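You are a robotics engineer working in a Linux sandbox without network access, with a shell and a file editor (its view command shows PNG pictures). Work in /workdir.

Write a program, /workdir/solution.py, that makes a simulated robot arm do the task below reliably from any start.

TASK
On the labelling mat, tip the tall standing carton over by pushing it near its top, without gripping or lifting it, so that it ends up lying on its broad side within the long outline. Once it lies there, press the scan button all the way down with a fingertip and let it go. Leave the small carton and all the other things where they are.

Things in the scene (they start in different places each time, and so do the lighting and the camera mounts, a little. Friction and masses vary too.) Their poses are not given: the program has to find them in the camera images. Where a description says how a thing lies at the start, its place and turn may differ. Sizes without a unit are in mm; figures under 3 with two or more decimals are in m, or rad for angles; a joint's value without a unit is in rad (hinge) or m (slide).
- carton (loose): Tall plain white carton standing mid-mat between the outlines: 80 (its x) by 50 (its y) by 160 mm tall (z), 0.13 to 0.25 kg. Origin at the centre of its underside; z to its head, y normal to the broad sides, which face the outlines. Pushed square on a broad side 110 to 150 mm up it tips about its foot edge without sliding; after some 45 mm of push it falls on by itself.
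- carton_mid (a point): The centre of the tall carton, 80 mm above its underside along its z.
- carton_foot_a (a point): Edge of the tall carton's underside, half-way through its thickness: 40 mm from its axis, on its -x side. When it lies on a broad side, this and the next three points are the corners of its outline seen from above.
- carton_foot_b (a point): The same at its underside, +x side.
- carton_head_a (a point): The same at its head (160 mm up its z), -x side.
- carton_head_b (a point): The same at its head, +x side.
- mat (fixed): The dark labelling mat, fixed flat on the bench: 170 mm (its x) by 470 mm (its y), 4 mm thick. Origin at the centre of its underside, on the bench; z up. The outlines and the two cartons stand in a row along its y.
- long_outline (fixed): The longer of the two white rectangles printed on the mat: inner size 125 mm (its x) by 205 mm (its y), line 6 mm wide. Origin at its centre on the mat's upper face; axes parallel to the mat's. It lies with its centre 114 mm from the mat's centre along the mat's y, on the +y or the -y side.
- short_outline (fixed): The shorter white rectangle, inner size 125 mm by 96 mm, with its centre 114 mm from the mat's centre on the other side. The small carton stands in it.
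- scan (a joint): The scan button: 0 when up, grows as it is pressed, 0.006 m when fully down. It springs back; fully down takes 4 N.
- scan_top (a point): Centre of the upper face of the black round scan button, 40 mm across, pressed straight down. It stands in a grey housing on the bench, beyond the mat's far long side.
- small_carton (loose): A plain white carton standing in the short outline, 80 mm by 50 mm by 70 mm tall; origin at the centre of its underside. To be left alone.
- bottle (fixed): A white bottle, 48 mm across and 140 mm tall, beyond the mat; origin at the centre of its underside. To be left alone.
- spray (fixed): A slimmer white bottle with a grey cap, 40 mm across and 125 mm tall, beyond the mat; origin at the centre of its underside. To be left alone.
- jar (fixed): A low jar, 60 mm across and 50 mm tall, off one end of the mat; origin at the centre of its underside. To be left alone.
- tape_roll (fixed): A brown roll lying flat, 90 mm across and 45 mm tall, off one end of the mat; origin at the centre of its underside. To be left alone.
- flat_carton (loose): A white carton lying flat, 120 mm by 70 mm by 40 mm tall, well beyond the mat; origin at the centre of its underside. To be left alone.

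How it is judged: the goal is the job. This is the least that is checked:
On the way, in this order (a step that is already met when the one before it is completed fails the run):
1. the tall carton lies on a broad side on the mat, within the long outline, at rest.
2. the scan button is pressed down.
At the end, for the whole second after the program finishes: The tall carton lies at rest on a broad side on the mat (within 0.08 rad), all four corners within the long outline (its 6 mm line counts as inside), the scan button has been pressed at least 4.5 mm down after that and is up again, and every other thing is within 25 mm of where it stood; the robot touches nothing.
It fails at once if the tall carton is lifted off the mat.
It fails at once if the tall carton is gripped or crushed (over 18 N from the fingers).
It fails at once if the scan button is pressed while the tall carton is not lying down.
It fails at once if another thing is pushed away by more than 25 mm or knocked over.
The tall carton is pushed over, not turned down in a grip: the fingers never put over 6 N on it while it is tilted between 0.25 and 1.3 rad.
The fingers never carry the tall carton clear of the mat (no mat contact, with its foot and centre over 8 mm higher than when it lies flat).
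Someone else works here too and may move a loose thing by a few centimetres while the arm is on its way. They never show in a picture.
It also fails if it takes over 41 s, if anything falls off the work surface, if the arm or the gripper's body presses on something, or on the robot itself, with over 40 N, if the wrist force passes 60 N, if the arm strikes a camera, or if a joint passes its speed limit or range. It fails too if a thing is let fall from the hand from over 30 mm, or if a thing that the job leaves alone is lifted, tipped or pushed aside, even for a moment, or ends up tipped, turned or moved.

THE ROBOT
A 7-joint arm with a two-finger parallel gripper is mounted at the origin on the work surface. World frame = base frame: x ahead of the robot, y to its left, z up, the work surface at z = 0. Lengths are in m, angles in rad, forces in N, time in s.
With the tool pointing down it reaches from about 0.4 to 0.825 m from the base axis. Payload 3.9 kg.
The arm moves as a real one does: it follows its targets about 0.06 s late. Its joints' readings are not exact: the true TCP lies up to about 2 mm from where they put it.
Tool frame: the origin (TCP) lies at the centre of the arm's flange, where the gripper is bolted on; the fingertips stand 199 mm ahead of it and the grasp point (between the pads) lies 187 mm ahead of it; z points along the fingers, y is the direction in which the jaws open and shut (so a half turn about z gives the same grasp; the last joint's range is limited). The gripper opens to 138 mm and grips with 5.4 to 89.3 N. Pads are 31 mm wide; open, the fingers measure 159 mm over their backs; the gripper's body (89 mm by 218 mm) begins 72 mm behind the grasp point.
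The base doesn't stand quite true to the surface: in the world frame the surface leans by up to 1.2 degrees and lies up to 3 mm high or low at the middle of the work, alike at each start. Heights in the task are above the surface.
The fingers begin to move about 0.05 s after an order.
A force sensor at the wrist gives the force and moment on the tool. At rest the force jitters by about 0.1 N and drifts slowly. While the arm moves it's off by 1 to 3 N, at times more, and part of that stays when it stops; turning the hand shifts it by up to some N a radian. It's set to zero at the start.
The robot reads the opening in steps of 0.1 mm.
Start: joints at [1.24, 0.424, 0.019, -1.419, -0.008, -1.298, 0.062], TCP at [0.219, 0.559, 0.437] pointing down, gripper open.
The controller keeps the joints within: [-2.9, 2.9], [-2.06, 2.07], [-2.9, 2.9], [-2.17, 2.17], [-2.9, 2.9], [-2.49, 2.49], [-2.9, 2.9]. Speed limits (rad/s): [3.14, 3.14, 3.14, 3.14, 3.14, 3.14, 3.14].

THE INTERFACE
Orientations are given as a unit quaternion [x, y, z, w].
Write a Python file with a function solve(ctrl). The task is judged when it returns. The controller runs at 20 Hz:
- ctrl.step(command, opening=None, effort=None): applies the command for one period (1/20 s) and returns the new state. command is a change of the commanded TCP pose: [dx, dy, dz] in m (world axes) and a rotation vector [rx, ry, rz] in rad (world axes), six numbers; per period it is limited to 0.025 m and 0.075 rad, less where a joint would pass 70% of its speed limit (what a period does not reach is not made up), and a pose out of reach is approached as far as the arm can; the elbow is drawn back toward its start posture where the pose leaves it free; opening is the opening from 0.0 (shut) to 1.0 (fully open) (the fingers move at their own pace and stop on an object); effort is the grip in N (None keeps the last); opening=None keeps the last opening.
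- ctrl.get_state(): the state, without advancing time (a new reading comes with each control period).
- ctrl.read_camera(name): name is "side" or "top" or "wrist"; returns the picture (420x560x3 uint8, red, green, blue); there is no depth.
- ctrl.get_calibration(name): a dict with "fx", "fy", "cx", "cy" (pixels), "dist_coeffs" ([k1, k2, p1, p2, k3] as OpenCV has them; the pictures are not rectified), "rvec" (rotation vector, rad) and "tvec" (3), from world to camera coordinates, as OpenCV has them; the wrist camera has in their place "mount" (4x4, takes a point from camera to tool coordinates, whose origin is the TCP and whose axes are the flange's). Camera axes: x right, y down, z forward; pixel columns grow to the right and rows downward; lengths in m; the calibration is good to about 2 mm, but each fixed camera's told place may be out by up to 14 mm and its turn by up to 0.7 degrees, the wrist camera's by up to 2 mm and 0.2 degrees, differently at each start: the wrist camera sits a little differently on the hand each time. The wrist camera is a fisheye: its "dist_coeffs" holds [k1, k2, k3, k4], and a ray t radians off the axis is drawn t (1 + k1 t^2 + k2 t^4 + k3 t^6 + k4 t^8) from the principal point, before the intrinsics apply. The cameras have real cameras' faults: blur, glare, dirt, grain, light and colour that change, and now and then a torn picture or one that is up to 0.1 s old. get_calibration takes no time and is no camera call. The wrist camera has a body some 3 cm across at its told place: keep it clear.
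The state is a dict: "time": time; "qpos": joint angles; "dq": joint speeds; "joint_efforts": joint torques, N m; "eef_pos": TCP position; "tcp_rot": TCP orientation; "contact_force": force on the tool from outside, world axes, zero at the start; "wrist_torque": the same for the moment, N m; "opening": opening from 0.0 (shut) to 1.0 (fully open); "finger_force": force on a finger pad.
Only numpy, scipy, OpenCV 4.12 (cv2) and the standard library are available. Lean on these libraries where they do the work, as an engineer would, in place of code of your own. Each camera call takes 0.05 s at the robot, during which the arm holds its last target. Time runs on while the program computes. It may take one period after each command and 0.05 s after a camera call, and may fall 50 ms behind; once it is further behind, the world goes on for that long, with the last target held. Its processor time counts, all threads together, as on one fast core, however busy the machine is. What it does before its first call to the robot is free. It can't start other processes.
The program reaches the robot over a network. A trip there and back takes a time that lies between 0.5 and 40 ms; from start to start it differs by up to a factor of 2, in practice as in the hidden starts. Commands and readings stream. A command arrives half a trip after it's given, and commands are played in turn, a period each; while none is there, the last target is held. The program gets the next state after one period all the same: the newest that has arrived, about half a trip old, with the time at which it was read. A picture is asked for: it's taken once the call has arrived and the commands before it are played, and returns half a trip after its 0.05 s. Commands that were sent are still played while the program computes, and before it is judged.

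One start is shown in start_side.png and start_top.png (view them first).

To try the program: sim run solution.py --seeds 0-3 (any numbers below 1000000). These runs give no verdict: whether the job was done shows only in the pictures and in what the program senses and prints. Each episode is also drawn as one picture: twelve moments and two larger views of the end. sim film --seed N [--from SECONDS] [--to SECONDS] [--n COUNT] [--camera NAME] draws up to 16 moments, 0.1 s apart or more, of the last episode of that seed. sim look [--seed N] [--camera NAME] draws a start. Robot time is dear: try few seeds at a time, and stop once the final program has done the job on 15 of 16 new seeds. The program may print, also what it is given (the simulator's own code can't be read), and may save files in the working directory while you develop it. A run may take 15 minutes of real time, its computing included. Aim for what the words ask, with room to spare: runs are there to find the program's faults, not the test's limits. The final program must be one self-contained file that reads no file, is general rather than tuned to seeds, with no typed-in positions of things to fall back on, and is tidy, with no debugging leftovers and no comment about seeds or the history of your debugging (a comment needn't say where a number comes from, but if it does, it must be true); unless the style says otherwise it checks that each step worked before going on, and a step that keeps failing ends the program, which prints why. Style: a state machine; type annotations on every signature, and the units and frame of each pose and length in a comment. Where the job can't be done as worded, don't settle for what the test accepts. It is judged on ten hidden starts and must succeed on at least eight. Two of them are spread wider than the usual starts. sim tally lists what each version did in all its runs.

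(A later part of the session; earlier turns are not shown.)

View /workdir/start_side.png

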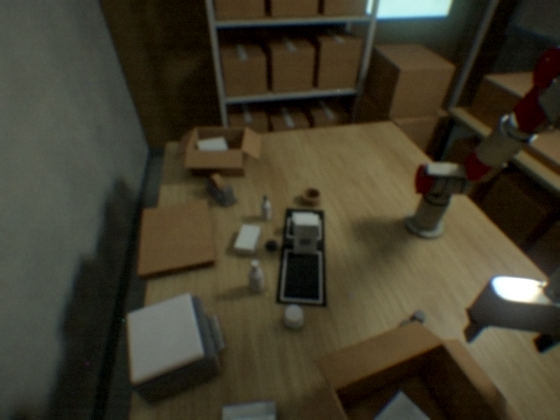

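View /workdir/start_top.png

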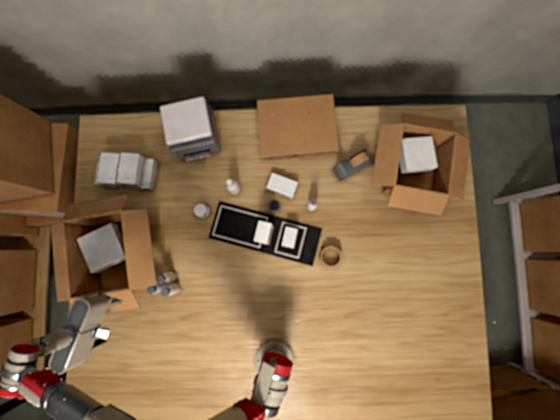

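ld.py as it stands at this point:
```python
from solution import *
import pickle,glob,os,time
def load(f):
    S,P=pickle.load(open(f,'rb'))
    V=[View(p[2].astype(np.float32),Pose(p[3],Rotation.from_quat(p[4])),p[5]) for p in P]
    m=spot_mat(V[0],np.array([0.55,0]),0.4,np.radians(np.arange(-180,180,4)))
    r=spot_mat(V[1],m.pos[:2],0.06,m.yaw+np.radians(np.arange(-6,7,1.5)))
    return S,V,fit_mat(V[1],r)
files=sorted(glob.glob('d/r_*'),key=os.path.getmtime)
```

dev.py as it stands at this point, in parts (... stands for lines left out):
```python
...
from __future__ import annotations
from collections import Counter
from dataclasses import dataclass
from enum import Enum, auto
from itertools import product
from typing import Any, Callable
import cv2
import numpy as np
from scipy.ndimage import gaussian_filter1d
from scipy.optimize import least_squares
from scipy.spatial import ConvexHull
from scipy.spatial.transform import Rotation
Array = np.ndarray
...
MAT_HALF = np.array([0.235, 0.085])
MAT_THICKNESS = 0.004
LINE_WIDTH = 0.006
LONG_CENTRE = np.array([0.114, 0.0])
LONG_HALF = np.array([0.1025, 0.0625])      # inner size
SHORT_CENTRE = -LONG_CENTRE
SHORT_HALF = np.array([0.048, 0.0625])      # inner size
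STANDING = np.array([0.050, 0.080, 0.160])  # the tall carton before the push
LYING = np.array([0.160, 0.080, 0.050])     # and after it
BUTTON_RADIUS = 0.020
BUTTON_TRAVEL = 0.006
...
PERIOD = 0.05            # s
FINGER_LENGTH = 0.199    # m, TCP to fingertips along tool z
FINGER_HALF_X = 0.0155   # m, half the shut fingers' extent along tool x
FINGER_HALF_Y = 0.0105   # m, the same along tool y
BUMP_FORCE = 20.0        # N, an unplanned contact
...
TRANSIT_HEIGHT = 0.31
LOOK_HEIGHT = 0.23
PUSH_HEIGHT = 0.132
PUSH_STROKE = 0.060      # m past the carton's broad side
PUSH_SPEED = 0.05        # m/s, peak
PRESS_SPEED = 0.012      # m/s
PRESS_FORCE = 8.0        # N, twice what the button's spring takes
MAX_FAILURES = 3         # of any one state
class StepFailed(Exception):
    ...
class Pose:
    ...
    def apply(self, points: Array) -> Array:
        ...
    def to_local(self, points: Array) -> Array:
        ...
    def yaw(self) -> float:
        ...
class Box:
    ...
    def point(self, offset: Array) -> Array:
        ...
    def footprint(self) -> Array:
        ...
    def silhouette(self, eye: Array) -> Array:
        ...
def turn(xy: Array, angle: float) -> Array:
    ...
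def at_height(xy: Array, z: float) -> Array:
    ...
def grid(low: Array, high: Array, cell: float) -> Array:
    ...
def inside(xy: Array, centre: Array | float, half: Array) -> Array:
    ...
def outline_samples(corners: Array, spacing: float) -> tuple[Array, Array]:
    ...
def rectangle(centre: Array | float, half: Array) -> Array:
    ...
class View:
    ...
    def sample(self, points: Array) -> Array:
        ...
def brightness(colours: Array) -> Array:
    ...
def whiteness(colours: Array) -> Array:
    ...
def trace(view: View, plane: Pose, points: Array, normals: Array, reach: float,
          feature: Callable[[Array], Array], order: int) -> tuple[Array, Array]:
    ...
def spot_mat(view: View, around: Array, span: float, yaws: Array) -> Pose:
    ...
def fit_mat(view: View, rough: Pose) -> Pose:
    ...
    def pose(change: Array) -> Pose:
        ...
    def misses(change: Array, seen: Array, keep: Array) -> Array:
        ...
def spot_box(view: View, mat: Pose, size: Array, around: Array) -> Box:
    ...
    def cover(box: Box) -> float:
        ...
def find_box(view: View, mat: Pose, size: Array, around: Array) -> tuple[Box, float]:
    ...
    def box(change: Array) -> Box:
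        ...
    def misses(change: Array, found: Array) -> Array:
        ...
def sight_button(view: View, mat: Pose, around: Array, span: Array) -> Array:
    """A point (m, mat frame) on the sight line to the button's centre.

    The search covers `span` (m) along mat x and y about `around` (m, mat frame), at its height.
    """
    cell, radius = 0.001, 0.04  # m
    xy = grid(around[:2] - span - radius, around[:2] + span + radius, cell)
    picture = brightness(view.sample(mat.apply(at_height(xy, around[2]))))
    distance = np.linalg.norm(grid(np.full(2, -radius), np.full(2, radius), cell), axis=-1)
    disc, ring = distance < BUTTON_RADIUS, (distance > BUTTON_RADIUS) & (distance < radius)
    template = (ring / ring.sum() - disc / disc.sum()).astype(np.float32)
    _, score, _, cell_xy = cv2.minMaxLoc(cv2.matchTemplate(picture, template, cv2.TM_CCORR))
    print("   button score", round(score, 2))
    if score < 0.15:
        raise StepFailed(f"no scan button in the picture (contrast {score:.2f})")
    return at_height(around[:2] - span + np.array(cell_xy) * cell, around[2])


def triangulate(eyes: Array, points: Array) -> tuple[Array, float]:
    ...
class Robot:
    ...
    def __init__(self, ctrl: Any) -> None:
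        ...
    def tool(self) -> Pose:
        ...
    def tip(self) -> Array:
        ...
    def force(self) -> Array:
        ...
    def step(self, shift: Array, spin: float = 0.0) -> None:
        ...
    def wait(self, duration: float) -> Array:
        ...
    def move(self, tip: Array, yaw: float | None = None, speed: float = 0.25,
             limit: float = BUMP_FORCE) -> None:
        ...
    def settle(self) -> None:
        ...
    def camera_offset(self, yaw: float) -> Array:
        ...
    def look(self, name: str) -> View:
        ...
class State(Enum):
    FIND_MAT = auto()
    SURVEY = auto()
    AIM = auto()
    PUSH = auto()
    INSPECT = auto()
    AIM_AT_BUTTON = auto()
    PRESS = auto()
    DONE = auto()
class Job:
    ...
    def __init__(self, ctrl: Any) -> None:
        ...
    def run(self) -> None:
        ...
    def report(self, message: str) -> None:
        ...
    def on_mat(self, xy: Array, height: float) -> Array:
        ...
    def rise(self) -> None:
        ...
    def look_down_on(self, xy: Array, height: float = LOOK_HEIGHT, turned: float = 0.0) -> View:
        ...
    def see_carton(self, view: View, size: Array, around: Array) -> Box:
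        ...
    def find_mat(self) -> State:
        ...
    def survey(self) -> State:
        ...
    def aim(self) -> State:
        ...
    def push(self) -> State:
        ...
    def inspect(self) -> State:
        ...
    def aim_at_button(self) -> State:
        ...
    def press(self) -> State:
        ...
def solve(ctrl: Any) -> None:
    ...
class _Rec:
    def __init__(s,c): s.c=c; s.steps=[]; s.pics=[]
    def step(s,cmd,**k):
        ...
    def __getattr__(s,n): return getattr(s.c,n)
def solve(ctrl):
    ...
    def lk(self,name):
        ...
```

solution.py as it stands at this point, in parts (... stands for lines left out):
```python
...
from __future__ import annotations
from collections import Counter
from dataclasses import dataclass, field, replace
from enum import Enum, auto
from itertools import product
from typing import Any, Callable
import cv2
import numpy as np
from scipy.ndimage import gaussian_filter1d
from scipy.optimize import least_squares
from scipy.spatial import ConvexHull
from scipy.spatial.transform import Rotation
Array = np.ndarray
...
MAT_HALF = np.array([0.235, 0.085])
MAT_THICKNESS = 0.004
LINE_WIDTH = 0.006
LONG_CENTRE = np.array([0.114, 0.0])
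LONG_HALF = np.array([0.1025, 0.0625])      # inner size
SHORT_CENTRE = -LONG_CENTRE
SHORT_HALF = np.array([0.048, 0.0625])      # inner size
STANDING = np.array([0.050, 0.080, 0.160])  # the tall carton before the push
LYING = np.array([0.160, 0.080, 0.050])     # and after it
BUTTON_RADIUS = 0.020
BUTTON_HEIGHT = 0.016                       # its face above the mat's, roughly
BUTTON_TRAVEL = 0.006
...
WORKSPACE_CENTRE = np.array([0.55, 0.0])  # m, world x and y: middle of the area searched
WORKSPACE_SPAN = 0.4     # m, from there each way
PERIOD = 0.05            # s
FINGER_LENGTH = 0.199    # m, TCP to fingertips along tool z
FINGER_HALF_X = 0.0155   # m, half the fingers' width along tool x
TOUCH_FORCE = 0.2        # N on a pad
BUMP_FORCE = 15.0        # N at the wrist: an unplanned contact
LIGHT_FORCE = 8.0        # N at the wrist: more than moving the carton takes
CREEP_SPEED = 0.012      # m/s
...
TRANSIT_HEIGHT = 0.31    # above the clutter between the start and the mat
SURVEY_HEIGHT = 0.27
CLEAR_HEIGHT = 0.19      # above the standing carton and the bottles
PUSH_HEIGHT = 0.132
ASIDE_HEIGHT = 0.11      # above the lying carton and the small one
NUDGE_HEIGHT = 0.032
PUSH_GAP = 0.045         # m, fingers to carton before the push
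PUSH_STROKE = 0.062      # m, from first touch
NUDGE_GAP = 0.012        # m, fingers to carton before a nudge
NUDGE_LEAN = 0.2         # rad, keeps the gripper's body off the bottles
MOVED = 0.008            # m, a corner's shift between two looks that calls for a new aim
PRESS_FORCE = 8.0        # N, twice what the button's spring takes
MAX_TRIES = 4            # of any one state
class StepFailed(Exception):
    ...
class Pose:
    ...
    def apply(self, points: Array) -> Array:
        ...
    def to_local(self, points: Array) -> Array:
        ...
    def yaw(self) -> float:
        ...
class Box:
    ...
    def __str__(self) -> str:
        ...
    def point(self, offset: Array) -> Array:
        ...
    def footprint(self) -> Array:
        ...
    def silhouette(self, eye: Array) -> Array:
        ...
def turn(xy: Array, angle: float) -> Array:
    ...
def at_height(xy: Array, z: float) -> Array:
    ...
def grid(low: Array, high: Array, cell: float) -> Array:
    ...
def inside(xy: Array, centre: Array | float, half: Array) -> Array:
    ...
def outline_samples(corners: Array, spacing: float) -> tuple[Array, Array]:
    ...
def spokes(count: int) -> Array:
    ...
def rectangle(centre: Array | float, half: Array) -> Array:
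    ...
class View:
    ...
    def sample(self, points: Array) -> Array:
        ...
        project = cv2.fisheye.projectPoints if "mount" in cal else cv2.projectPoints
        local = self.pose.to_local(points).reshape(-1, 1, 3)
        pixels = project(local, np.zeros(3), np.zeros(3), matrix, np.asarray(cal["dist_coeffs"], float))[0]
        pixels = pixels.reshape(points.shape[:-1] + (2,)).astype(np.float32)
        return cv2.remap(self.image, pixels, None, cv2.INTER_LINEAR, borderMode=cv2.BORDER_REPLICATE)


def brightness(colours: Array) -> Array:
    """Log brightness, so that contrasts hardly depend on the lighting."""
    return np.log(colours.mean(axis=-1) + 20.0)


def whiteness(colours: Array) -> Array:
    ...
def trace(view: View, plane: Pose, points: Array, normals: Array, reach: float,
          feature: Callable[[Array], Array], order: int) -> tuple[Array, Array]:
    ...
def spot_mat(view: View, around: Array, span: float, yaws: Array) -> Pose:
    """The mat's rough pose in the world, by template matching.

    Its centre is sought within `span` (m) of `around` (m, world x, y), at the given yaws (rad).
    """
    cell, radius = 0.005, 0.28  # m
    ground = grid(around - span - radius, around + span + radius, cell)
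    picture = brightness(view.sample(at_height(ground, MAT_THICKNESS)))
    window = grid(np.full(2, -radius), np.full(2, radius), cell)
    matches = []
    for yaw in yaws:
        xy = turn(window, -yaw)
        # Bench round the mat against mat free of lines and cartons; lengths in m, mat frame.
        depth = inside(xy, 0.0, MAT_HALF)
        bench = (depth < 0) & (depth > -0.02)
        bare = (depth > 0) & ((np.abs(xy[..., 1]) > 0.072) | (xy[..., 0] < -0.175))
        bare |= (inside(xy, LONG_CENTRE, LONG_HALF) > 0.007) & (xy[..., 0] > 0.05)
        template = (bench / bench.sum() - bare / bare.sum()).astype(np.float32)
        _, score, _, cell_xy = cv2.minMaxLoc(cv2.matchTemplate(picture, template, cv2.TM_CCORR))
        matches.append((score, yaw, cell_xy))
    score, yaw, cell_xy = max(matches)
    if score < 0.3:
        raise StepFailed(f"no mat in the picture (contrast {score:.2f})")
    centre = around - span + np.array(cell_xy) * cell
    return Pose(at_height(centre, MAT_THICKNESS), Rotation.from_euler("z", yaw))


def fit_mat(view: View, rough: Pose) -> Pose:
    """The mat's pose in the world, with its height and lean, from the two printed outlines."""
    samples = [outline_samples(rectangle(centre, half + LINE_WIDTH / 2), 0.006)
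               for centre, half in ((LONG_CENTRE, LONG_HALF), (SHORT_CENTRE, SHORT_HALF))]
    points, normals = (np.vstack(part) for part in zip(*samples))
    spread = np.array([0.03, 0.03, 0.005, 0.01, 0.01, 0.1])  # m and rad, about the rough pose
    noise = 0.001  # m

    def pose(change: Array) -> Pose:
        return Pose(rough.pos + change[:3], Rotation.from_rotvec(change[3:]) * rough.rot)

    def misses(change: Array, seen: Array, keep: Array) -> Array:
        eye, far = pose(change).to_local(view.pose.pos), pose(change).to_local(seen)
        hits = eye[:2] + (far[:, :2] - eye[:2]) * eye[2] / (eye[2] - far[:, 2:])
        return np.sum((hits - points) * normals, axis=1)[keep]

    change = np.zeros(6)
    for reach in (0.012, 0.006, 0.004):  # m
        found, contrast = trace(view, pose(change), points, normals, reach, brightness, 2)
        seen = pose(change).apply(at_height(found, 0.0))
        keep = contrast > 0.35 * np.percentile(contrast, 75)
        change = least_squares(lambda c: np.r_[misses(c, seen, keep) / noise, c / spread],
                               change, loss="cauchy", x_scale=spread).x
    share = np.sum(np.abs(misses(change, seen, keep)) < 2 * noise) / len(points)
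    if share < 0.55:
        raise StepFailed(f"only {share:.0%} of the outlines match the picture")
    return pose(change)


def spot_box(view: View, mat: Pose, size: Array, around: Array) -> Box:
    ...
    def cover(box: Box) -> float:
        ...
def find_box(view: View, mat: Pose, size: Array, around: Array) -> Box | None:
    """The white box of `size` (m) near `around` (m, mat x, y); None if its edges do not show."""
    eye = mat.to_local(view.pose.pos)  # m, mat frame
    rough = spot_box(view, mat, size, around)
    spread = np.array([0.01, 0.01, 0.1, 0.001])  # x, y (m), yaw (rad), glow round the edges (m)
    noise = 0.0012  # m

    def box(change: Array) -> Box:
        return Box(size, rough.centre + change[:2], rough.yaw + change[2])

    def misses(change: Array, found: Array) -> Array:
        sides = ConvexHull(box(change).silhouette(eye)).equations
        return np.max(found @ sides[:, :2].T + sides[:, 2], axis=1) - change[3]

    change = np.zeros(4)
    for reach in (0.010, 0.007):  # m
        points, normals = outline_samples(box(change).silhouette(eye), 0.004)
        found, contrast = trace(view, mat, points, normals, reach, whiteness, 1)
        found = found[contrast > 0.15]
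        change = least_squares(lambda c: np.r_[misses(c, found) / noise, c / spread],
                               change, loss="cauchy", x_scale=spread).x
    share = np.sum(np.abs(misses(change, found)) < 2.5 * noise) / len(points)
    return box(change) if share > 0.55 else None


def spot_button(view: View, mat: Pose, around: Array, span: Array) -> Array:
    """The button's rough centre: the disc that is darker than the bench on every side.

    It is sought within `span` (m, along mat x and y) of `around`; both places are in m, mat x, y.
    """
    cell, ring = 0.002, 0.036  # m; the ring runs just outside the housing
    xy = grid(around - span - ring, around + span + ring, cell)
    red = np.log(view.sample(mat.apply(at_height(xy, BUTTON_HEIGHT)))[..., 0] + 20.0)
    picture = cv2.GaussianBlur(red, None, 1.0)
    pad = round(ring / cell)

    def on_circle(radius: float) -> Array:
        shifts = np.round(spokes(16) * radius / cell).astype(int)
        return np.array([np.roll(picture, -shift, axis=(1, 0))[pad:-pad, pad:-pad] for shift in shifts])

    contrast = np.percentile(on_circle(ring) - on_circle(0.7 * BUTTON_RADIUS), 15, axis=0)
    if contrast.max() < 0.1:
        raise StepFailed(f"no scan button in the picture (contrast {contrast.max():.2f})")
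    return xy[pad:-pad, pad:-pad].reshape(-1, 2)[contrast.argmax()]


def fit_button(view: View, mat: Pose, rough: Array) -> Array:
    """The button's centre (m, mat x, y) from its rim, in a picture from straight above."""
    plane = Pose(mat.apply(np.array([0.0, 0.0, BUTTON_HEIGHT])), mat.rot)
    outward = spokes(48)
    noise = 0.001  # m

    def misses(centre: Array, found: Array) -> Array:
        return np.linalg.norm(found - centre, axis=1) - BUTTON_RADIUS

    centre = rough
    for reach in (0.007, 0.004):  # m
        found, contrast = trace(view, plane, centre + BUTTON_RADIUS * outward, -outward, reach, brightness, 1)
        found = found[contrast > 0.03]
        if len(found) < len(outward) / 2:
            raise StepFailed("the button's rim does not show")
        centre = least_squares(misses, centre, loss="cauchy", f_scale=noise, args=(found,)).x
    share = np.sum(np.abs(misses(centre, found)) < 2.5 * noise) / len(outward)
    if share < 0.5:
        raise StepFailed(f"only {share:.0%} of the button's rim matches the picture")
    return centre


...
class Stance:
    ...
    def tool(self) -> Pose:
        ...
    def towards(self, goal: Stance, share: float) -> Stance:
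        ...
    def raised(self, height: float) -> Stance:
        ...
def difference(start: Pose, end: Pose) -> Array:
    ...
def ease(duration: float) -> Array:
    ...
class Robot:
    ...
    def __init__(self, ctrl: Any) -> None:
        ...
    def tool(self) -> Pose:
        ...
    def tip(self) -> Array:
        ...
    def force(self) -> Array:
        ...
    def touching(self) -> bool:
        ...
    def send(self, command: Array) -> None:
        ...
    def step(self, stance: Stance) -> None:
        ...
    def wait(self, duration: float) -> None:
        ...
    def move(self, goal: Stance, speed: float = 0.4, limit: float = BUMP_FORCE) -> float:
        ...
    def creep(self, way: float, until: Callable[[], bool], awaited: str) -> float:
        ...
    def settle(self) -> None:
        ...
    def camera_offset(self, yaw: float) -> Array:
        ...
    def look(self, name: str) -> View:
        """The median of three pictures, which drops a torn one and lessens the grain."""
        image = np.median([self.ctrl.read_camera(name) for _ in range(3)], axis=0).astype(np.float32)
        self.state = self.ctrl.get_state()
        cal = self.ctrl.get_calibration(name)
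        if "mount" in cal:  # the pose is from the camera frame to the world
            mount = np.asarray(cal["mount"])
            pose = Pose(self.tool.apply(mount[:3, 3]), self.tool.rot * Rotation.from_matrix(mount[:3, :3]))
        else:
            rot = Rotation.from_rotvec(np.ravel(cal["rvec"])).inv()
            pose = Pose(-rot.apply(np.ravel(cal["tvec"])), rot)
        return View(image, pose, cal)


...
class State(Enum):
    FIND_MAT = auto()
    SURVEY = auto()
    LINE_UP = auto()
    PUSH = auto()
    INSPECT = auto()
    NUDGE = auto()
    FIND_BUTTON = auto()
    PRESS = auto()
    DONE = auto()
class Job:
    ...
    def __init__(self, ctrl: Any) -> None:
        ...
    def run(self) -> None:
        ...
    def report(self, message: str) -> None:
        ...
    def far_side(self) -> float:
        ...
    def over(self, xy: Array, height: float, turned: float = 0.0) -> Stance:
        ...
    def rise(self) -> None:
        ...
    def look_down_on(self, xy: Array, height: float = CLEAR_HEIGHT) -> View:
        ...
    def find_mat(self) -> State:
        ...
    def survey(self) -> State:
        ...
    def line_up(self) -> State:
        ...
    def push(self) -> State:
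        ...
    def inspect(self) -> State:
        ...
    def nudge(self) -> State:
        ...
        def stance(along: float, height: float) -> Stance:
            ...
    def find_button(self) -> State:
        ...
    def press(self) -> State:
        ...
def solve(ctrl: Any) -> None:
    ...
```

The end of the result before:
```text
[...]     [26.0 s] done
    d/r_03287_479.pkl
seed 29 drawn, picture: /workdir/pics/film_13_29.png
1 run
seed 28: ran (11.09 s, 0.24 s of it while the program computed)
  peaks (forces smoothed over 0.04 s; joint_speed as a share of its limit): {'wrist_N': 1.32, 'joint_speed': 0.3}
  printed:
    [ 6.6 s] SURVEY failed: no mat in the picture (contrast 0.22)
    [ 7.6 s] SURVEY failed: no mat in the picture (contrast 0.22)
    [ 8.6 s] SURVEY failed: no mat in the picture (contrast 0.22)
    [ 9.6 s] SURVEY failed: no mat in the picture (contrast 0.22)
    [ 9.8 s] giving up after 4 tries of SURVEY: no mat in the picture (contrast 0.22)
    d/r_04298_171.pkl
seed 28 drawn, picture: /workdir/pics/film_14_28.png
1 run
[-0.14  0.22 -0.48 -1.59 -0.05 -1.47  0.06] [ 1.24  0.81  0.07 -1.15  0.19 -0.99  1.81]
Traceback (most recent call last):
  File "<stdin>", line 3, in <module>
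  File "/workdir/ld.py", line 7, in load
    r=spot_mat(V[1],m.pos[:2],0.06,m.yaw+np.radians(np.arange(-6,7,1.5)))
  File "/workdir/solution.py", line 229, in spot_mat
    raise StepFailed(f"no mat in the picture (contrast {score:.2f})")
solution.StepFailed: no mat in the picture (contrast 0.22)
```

```bash
cd /workdir; python3 - <<'E'
from ld import *
rows=[]
for f in files[-2:]:
    S,P=pickle.load(open(f,'rb'))
    rows.append(np.hstack([p[2][...,::-1] for p in (P[0],P[1],P[3])]))
    for p in P: print(p[0],p[3].round(3),Rotation.from_quat(p[4]).as_euler('xyz',degrees=True).round(1))
    V=[View(p[2].astype(np.float32),Pose(p[3],Rotation.from_quat(p[4])),p[5]) for p in P]
    m=spot_mat(V[0],np.array([0.55,0]),0.4,np.radians(np.arange(-180,180,4))); print(m.pos,np.degrees(m.yaw))
    for v in V[1:5]:
        try:
            r=spot_mat(v,m.pos[:2],0.06,m.yaw+np.radians(np.arange(-6,7,1.5))); mm=fit_mat(v,r); print(r.pos,mm.pos,mm.rot.as_euler('xyz',degrees=True),find_box(v,mm,STANDING,np.zeros(2)))
        except StepFailed as e: print(e)
cv2.imwrite('m.png',np.vstack(rows))
E
```

View /workdir/m.png

```text
0.1833 [ 0.486 -0.077  1.247] [-174.9    1.7  -90.7]
6.425 [ 0.575 -0.075  0.453] [1.663e+02 1.000e-01 1.701e+02]
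8.0083 [ 0.629 -0.089  0.314] [166.3   0.  170.5]
10.0417 [ 0.588 -0.075  0.47 ] [1.663e+02 1.000e-01 1.687e+02]
11.6667 [ 0.609 -0.063  0.319] [1.663e+02 1.000e-01 1.713e+02]
15.5083 [ 0.552 -0.19   0.391] [1.663e+02 1.000e-01 1.684e+02]
17.3917 [ 0.659 -0.094  0.392] [1.663e+02 1.000e-01 1.685e+02]
18.875 [ 0.7   -0.101  0.391] [166.3   0.  168.6]
[ 0.575 -0.075  0.004] -100.0
[ 0.575 -0.075  0.004] [ 0.57642195 -0.07439726  0.00505892] [  -2.20097856   -0.16307401 -101.43653707] at (0, 1) mm on the mat, turned 2 deg
[ 0.575 -0.08   0.004] [ 0.57617462 -0.07400944  0.00571539] [  -1.30242854   -0.12718543 -101.39851034] at (-2, 2) mm on the mat, turned 2 deg
[ 0.575 -0.075  0.004] [ 0.57614613 -0.07550614  0.00717261] [-7.60215498e-02  3.00756694e-01 -1.01586380e+02] at (-2, 7) mm on the mat, turned 3 deg
[ 0.575 -0.08   0.004] [ 0.5756116  -0.07466738  0.00678915] [  -0.32571294    0.49617234 -101.48296743] at (-2, 8) mm on the mat, turned 2 deg
0.1917 [ 0.474 -0.061  1.28 ] [-174.     1.2  -88.8]
6.5833 [0.465 0.085 0.453] [166.3   0.  158.1]
7.5833 [0.465 0.085 0.468] [166.3  -0.  158.1]
8.575 [0.465 0.085 0.484] [1.662e+02 1.000e-01 1.581e+02]
9.575 [0.465 0.085 0.498] [166.3   0.  158.1]
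[0.465 0.085 0.004] -112.0
no mat in the picture (contrast 0.22)
no mat in the picture (contrast 0.22)
no mat in the picture (contrast 0.22)
no mat in the picture (contrast 0.22)
```

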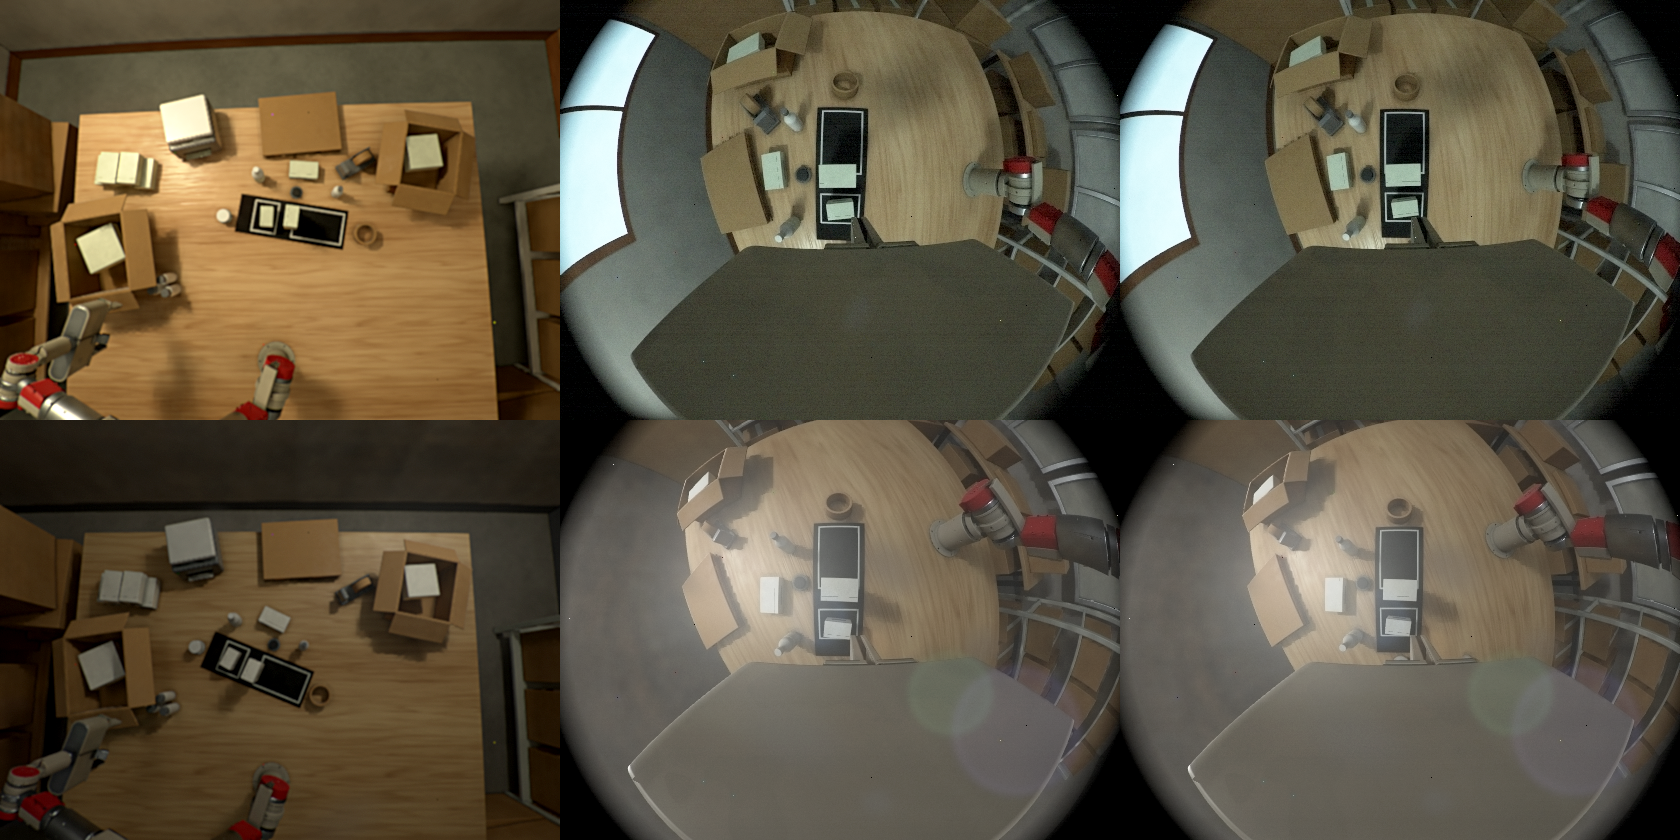

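```bash
cd /workdir; cat > ed.py <<'E'
s=open('solution.py').read()
def rep(a,b):
    global s
    assert s.count(a)==1,a
    s=s.replace(a,b)
rep('''def brightness(''','''def dehaze(image: Array) -> Array:
    """The picture less most of its veil of glare, which is taken to be the darkest level nearby."""
    window = (81, 81)  # pixels, wider than any carton looks
    darkest = cv2.erode(cv2.medianBlur(image.min(axis=-1), 5), np.ones(window, np.uint8))
    return np.maximum(image - 0.85 * cv2.blur(darkest, window)[..., None], 0.0)


def brightness(''')
rep('return View(image, pose, cal)','return View(dehaze(image), pose, cal)')
rep('''    """The mat's pose in the world, with its height and lean, from the two printed outlines."""''','''    """The mat's pose in the world, from the two printed outlines.

    Its height and lengthwise slope are fitted too; it is too narrow to show a slope across it.
    """''')
rep('''    spread = np.array([0.03, 0.03, 0.005, 0.01, 0.01, 0.1])  # m and rad, about the rough pose''','''    spread = np.array([0.03, 0.03, 0.005, 0.01, 0.1])  # world x, y, z (m), pitch and yaw (rad)''')
rep('Rotation.from_rotvec(change[3:]) * rough.rot','rough.rot * Rotation.from_euler("yz", change[3:])')
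rep('change = np.zeros(6)','change = np.zeros(5)')
rep('if score < 0.3:','if score < 0.15:')
open('solution.py','w').write(s)
E
python3 ed.py; cat > t6.py <<'E'
import solution as S_
from solution import *
import pickle,glob,os,sys,re
# instrumented copy that reports the scores
src=open('solution.py').read()
src=src.replace('    if score < 0.15:','    LOG.append(("mat",score))\n    if score < 0.15:').replace('    if share < 0.55:','    LOG.append(("outl",share))\n    if share < 0.55:').replace('    return box(change) if','    LOG.append(("box",share))\n    return box(change) if').replace('    if contrast.max() < 0.1:','    LOG.append(("spot",contrast.max()))\n    if contrast.max() < 0.1:').replace('    if share < 0.5:','    LOG.append(("rim",share))\n    if share < 0.5:')
open('inst.py','w').write(src+'\nLOG=[]\n')
from inst import *
rng=np.random.default_rng(0)
def degrade(im,mode):
    im=im.astype(np.float32)
    if mode=='glare':
        x=np.linspace(0,1,560)[None,:,None]; im=im*0.5+70+70*(x if rng.random()<.5 else 1-x)+rng.normal(0,1.5,im.shape)
    if mode=='dark': im=im*0.4+rng.normal(0,3,im.shape)
    if mode=='bright': im=im*1.5
    if mode=='blur': im=cv2.GaussianBlur(im,None,1.3)*[1.1,1,.8]
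    return np.clip(im,0,255).astype(np.float32)
files=sorted(glob.glob('d/r_*'),key=os.path.getmtime)
for f in files[2:]:
  S,P=pickle.load(open(f,'rb')); print(f)
  for mode in ('none','glare','dark','bright','blur'):
    V=[View(dehaze(degrade(p[2],mode)),Pose(p[3],Rotation.from_quat(p[4])),p[5]) for p in P]; LOG.clear(); out=''
    try:
        m=spot_mat(V[0],np.array([0.55,0]),0.4,np.radians(np.arange(-180,180,4))); y=m.yaw+np.radians(np.arange(-6,7,1.5))
        m=fit_mat(V[1],spot_mat(V[1],m.pos[:2],0.06,np.r_[y,y+np.pi])); far=-np.sign(m.to_local(np.zeros(3))[1])
        fm=lambda b:'None' if b is None else f'({b.centre[0]*1e3:.0f},{b.centre[1]*1e3:.0f},{np.degrees(b.yaw):.0f})'
        b=find_box(V[1],m,STANDING,np.zeros(2)); out+=f'z{m.pos[2]*1e3:.1f} '+fm(b)
        rd=[v for v in V[1:] if v.pose.pos[2]<0.33]
        if rd:
            out+=fm(find_box(rd[-1],m,STANDING,b.centre))+fm(find_box(V[-3],m,LYING,LONG_CENTRE))
            out+=' neg:'+fm(find_box(V[1],m,LYING,LONG_CENTRE))+fm(find_box(V[-2],m,STANDING,np.zeros(2)))
        r=spot_button(V[-2],m,np.array([0,far*.16]),np.array([.12,.05]))
        out+=str((fit_button(V[-1],m,spot_button(V[-1],m,r,np.full(2,.016)))*1e3).round())
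    except StepFailed as e: out+=' FAIL '+str(e)
    print(f'  {mode:6}',out,'|',' '.join(f'{k}{v:.2f}' for k,v in LOG))
E
python3 t6.py
```

```text
d/r_04277_423.pkl
  none   z8.0 (-4,2,1)(-4,2,1)(102,5,1) neg:NoneNone[   8. -127.] | mat0.93 mat1.11 outl0.79 box0.99 box0.76 box0.99 box0.14 box0.23 spot0.64 spot0.80 rim0.90
  glare  z6.1 (-3,2,1)(-3,2,1)(102,6,1) neg:NoneNone[   8. -126.] | mat0.60 mat0.68 outl0.81 box0.99 box0.75 box0.99 box0.11 box0.18 spot0.45 spot0.55 rim0.92
  dark   z6.5 (-3,2,1)(-3,2,1)(102,6,1) neg:NoneNone[   8. -126.] | mat0.69 mat0.80 outl0.82 box0.99 box0.74 box0.99 box0.18 box0.23 spot0.54 spot0.62 rim0.92
  bright z11.0 (-8,1,1)(-8,1,1)(100,4,1) neg:NoneNone[   6. -128.] | mat0.60 mat1.09 outl0.74 box0.97 box0.75 box0.99 box0.13 box0.20 spot0.52 spot0.63 rim0.88
  blur   z7.1 (-6,2,1)(-6,2,1)(103,5,1) neg:NoneNone[   8. -127.] | mat0.69 mat0.98 outl0.83 box0.93 box0.78 box0.83 box0.15 box0.17 spot0.60 spot0.75 rim0.65
d/r_08277_438.pkl
  none   z5.6 (-3,6,-2)(-3,6,-2)(100,3,-2) neg:NoneNone[ 17. 135.] | mat1.17 mat0.92 outl0.83 box0.99 box0.89 box0.99 box0.14 box0.22 spot1.02 spot0.92 rim0.92
  glare  z5.3 (-3,6,-2)(-3,6,-2)(100,3,-2) neg:NoneNone[ 17. 134.] | mat0.71 mat0.50 outl0.83 box0.99 box0.89 box0.99 box0.10 box0.19 spot0.51 spot0.56 rim0.90
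  dark   z5.2 (-3,6,-2)(-3,6,-2)(100,3,-2) neg:NoneNone[ 18. 134.] | mat0.84 mat0.62 outl0.83 box0.99 box0.87 box0.98 box0.28 box0.26 spot0.65 spot0.67 rim0.83
  bright z5.4 (-2,6,-2)(-3,6,-2)(101,3,-2) neg:NoneNone[ 18. 135.] | mat1.21 mat1.04 outl0.81 box0.99 box0.89 box0.99 box0.15 box0.22 spot1.16 spot1.00 rim0.92
  blur   z6.1 (-4,5,-2)(-4,5,-2)(100,3,-2) neg:NoneNone[ 17. 135.] | mat1.07 mat0.88 outl0.82 box0.99 box0.89 box0.99 box0.15 box0.33 spot1.04 spot0.91 rim0.79
d/r_04164_454.pkl
  none   z8.4 (-3,1,-0)(-3,5,-0)(100,2,-0) neg:NoneNone[-49. 133.] | mat1.07 mat1.10 outl0.80 box0.98 box0.75 box0.99 box0.11 box0.21 spot1.03 spot0.96 rim0.88
  glare  z8.3 (-3,1,-0)(-3,4,0)(100,2,0) neg:NoneNone[-49. 133.] | mat0.62 mat0.64 outl0.81 box0.98 box0.70 box0.99 box0.11 box0.37 spot0.67 spot0.64 rim0.90
  dark   z8.3 (-3,1,-0)(-3,1,-0)(100,2,0) neg:NoneNone[-49. 133.] | mat0.75 mat0.74 outl0.81 box0.97 box0.76 box0.99 box0.27 box0.41 spot0.79 spot0.75 rim0.90
  bright z10.5 (-6,1,-0)(-6,5,0)(99,2,0) neg:NoneNone[-50. 132.] | mat1.17 mat1.19 outl0.74 box0.97 box0.86 box0.99 box0.16 box0.18 spot0.96 spot0.90 rim0.85
  blur   z7.9 (-3,0,-0)(-4,4,-0)(100,2,0) neg:NoneNone[-49. 132.] | mat0.97 mat0.99 outl0.84 box0.90 box0.73 box0.99 box0.13 box0.35 spot1.00 spot0.91 rim0.90
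d/r_06081_467.pkl
  none   z8.9 (-1,-4,-1)(-1,-3,-0)(102,-2,-0) neg:NoneNone[-45. 133.] | mat1.15 mat0.92 outl0.86 box0.98 box0.98 box0.86 box0.24 box0.23 spot0.77 spot0.73 rim0.83
  glare  z8.1 (-0,-4,-0)(-0,-3,-0)(103,-2,-0) neg:NoneNone[-45. 133.] | mat0.70 mat0.50 outl0.86 box0.99 box0.98 box0.91 box0.16 box0.23 spot0.46 spot0.44 rim0.83
  dark   z8.5 (-1,-4,-0)(-1,-3,-0)(102,-2,-0) neg:NoneNone[-45. 133.] | mat0.83 mat0.61 outl0.86 box0.98 box0.98 box0.91 box0.37 box0.26 spot0.55 spot0.56 rim0.83
  bright z9.2 (-1,-4,-0)(-1,-3,-0)(103,-2,-0) neg:NoneNone[-46. 133.] | mat1.20 mat1.04 outl0.84 box0.98 box0.98 box0.86 box0.19 box0.17 spot0.85 spot0.80 rim0.83
  blur   z9.7 (-3,-4,-0)(-3,-3,-0)(103,-2,-0) neg:NoneNone[-46. 133.] | mat1.00 mat0.82 outl0.85 box0.88 box1.00 box0.88 box0.16 box0.26 spot0.76 spot0.72 rim0.81
d/r_04930_418.pkl
  none   z9.8 (-5,-9,-1)(-5,-9,-1)(101,-8,-1) neg:NoneNone[  -2. -135.] | mat1.01 mat0.91 outl0.78 box0.98 box0.93 box0.99 box0.14 box0.17 spot0.69 spot0.78 rim0.92
  glare  z9.3 (-5,-9,-1)(-6,-9,-1)(101,-8,-1) neg:NoneNone[  -2. -134.] | mat0.60 mat0.53 outl0.82 box0.98 box0.94 box0.99 box0.09 box0.13 spot0.46 spot0.51 rim0.92
  dark   z9.3 (-6,-9,-1)(-6,-9,-1)(101,-8,-1) neg:NoneNone[  -2. -134.] | mat0.72 mat0.63 outl0.81 box0.98 box0.91 box0.99 box0.27 box0.17 spot0.54 spot0.59 rim0.94
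  bright z7.1 (-1,-10,-0)(-1,-11,-1)(102,-9,-1) neg:NoneNone[   0. -136.] | mat1.09 mat0.97 outl0.71 box0.97 box0.75 box0.98 box0.14 box0.21 spot0.59 spot0.74 rim0.96
  blur   z7.9 (-3,-8,-1)(-4,-9,-1)(101,-6,-0) neg:NoneNone[  -1. -134.] | mat0.88 mat0.80 outl0.81 box1.00 box0.96 box0.88 box0.16 box0.20 spot0.64 spot0.75 rim0.73
d/r_07377_412.pkl
  none   z6.6 (-1,-5,-2)(-1,-5,-2)(101,-5,-1) neg:NoneNone[   7. -135.] | mat0.94 mat0.81 outl0.85 box0.99 box0.92 box0.99 box0.13 box0.17 spot0.48 spot0.82 rim0.85
  glare  z6.5 (-1,-5,-2)(-1,-6,-2)(101,-6,-1) neg:NoneNone[   7. -135.] | mat0.52 mat0.44 outl0.85 box0.99 box0.86 box0.99 box0.14 box0.16 spot0.33 spot0.42 rim0.85
  dark   z6.6 (-1,-5,-1)(-1,-6,-2)(101,-6,-1) neg:NoneNone[   7. -135.] | mat0.64 mat0.53 outl0.85 box0.95 box0.91 box0.99 box0.25 box0.25 spot0.37 spot0.50 rim0.85
  bright z6.8 (-1,-5,-2)(-1,-5,-2)(101,-5,-1) neg:NoneNone[   7. -135.] | mat1.05 mat0.91 outl0.84 box0.99 box0.91 box0.99 box0.17 box0.21 spot0.52 spot0.92 rim0.85
  blur   z7.2 (-2,-6,-2)(-2,-6,-2)(102,-5,-1) neg:NoneNone[   7. -134.] | mat0.83 mat0.72 outl0.85 box0.99 box0.92 box0.91 box0.13 box0.23 spot0.49 spot0.76 rim0.88
d/r_07377_734.pkl
  none   z6.4 (-0,-5,-2)(-2,-6,-2)(103,2,-1) neg:NoneNone[   7. -133.] | mat0.94 mat0.81 outl0.84 box0.99 box0.92 box0.89 box0.16 box0.29 spot0.63 spot0.67 rim1.00
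  glare  z6.3 (-1,-5,-2)(-2,-6,-2)(103,1,-1) neg:NoneNone[   7. -133.] | mat0.52 mat0.45 outl0.84 box0.99 box0.91 box0.93 box0.14 box0.23 spot0.41 spot0.44 rim1.00
  dark   z6.4 (-1,-5,-1)(-2,-6,-2)(102,1,-1) neg:NoneNone[   7. -133.] | mat0.64 mat0.53 outl0.84 box0.97 box0.89 box0.97 box0.30 box0.29 spot0.47 spot0.52 rim0.94
  bright z6.3 (-0,-5,-2)(-2,-6,-2)(103,1,-1) neg:NoneNone[   7. -133.] | mat1.05 mat0.91 outl0.84 box0.98 box0.92 box0.92 box0.16 box0.29 spot0.68 spot0.73 rim1.00
  blur   z7.4 (-2,-6,-2)(-3,-6,-2)(103,1,-1) neg:NoneNone[   7. -133.] | mat0.83 mat0.72 outl0.86 box1.00 box0.96 box0.96 box0.12 box0.25 spot0.57 spot0.62 rim1.00
d/r_06081_689.pkl
  none   z8.8 (-1,-4,-1)(-1,-3,-0)(115,-1,-0) neg:NoneNone[-47. 133.] | mat1.15 mat0.94 outl0.85 box0.98 box0.98 box1.00 box0.15 box0.32 spot0.75 spot0.77 rim0.88
  glare  z8.1 (-0,-4,-1)(-1,-3,-0)(115,-1,-0) neg:NoneNone[-46. 133.] | mat0.68 mat0.50 outl0.86 box0.98 box0.98 box1.00 box0.07 box0.21 spot0.42 spot0.47 rim0.90
  dark   z8.2 (-1,-4,-1)(-1,-3,-0)(115,-1,-0) neg:NoneNone[-46. 133.] | mat0.83 mat0.62 outl0.86 box0.99 box0.98 box1.00 box0.29 box0.35 spot0.54 spot0.57 rim0.85
  bright z9.0 (-1,-4,-1)(-1,-3,0)(115,-1,-0) neg:NoneNone[-47. 133.] | mat1.20 mat1.06 outl0.86 box0.98 box0.98 box1.00 box0.16 box0.32 spot0.82 spot0.84 rim0.88
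  blur   z9.7 (-3,-4,-1)(-3,-2,-0)(114,-1,-0) neg:NoneNone[-47. 133.] | mat1.00 mat0.85 outl0.85 box0.88 box0.99 box1.00 box0.14 box0.35 spot0.74 spot0.73 rim0.81
d/r_03287_479.pkl
  none   z4.7 (0,7,2)(-0,9,2)(102,13,2) neg:NoneNone[  1. 126.] | mat1.35 mat1.03 outl0.83 box0.98 box0.85 box0.68 box0.20 box0.34 spot0.95 spot0.92 rim0.83
  glare  z5.2 (-0,7,2)(-1,9,2)(103,12,2) neg:NoneNone[  0. 126.] | mat0.73 mat0.58 outl0.84 box0.99 box0.78 box0.76 box0.18 box0.35 spot0.60 spot0.59 rim0.77
  dark   z4.8 (-0,7,2)(-0,8,2)(103,12,2) neg:NoneNone[  1. 126.] | mat0.91 mat0.71 outl0.84 box1.00 box0.79 box0.80 box0.23 box0.31 spot0.69 spot0.70 rim0.85
  bright z5.1 (-0,7,2)(-1,9,2)(102,13,2) neg:NoneNone[  0. 126.] | mat1.50 mat1.14 outl0.83 box0.98 box0.85 box0.66 box0.20 box0.53 spot1.03 spot1.00 rim0.83
  blur   z5.8 (-2,7,2)(-3,9,2)(104,10,2) neg:NoneNone[ -1. 127.] | mat1.15 mat0.95 outl0.83 box1.00 box0.75 box0.75 box0.11 box0.53 spot0.90 spot0.91 rim0.75
d/r_04298_171.pkl
  none   z6.4 (-4,-6,-2) FAIL only 42% of the button's rim matches the picture | mat1.07 mat0.41 outl0.84 box0.95 spot0.22 spot0.19 rim0.42
  glare  z6.2 (-4,-6,-2) FAIL only 40% of the button's rim matches the picture | mat0.44 mat0.22 outl0.84 box0.96 spot0.13 spot0.14 rim0.40
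  dark   z6.2 (-4,-6,-2)[ 27. 125.] | mat0.58 mat0.27 outl0.83 box0.95 spot0.18 spot0.15 rim0.69
  bright z6.6 (-5,-6,-2) FAIL only 46% of the button's rim matches the picture | mat1.30 mat0.46 outl0.84 box0.98 spot0.24 spot0.20 rim0.46
  blur   z5.3 (-4,-6,-2)[ 29. 124.] | mat0.92 mat0.33 outl0.84 box0.92 spot0.15 spot0.15 rim0.54
```

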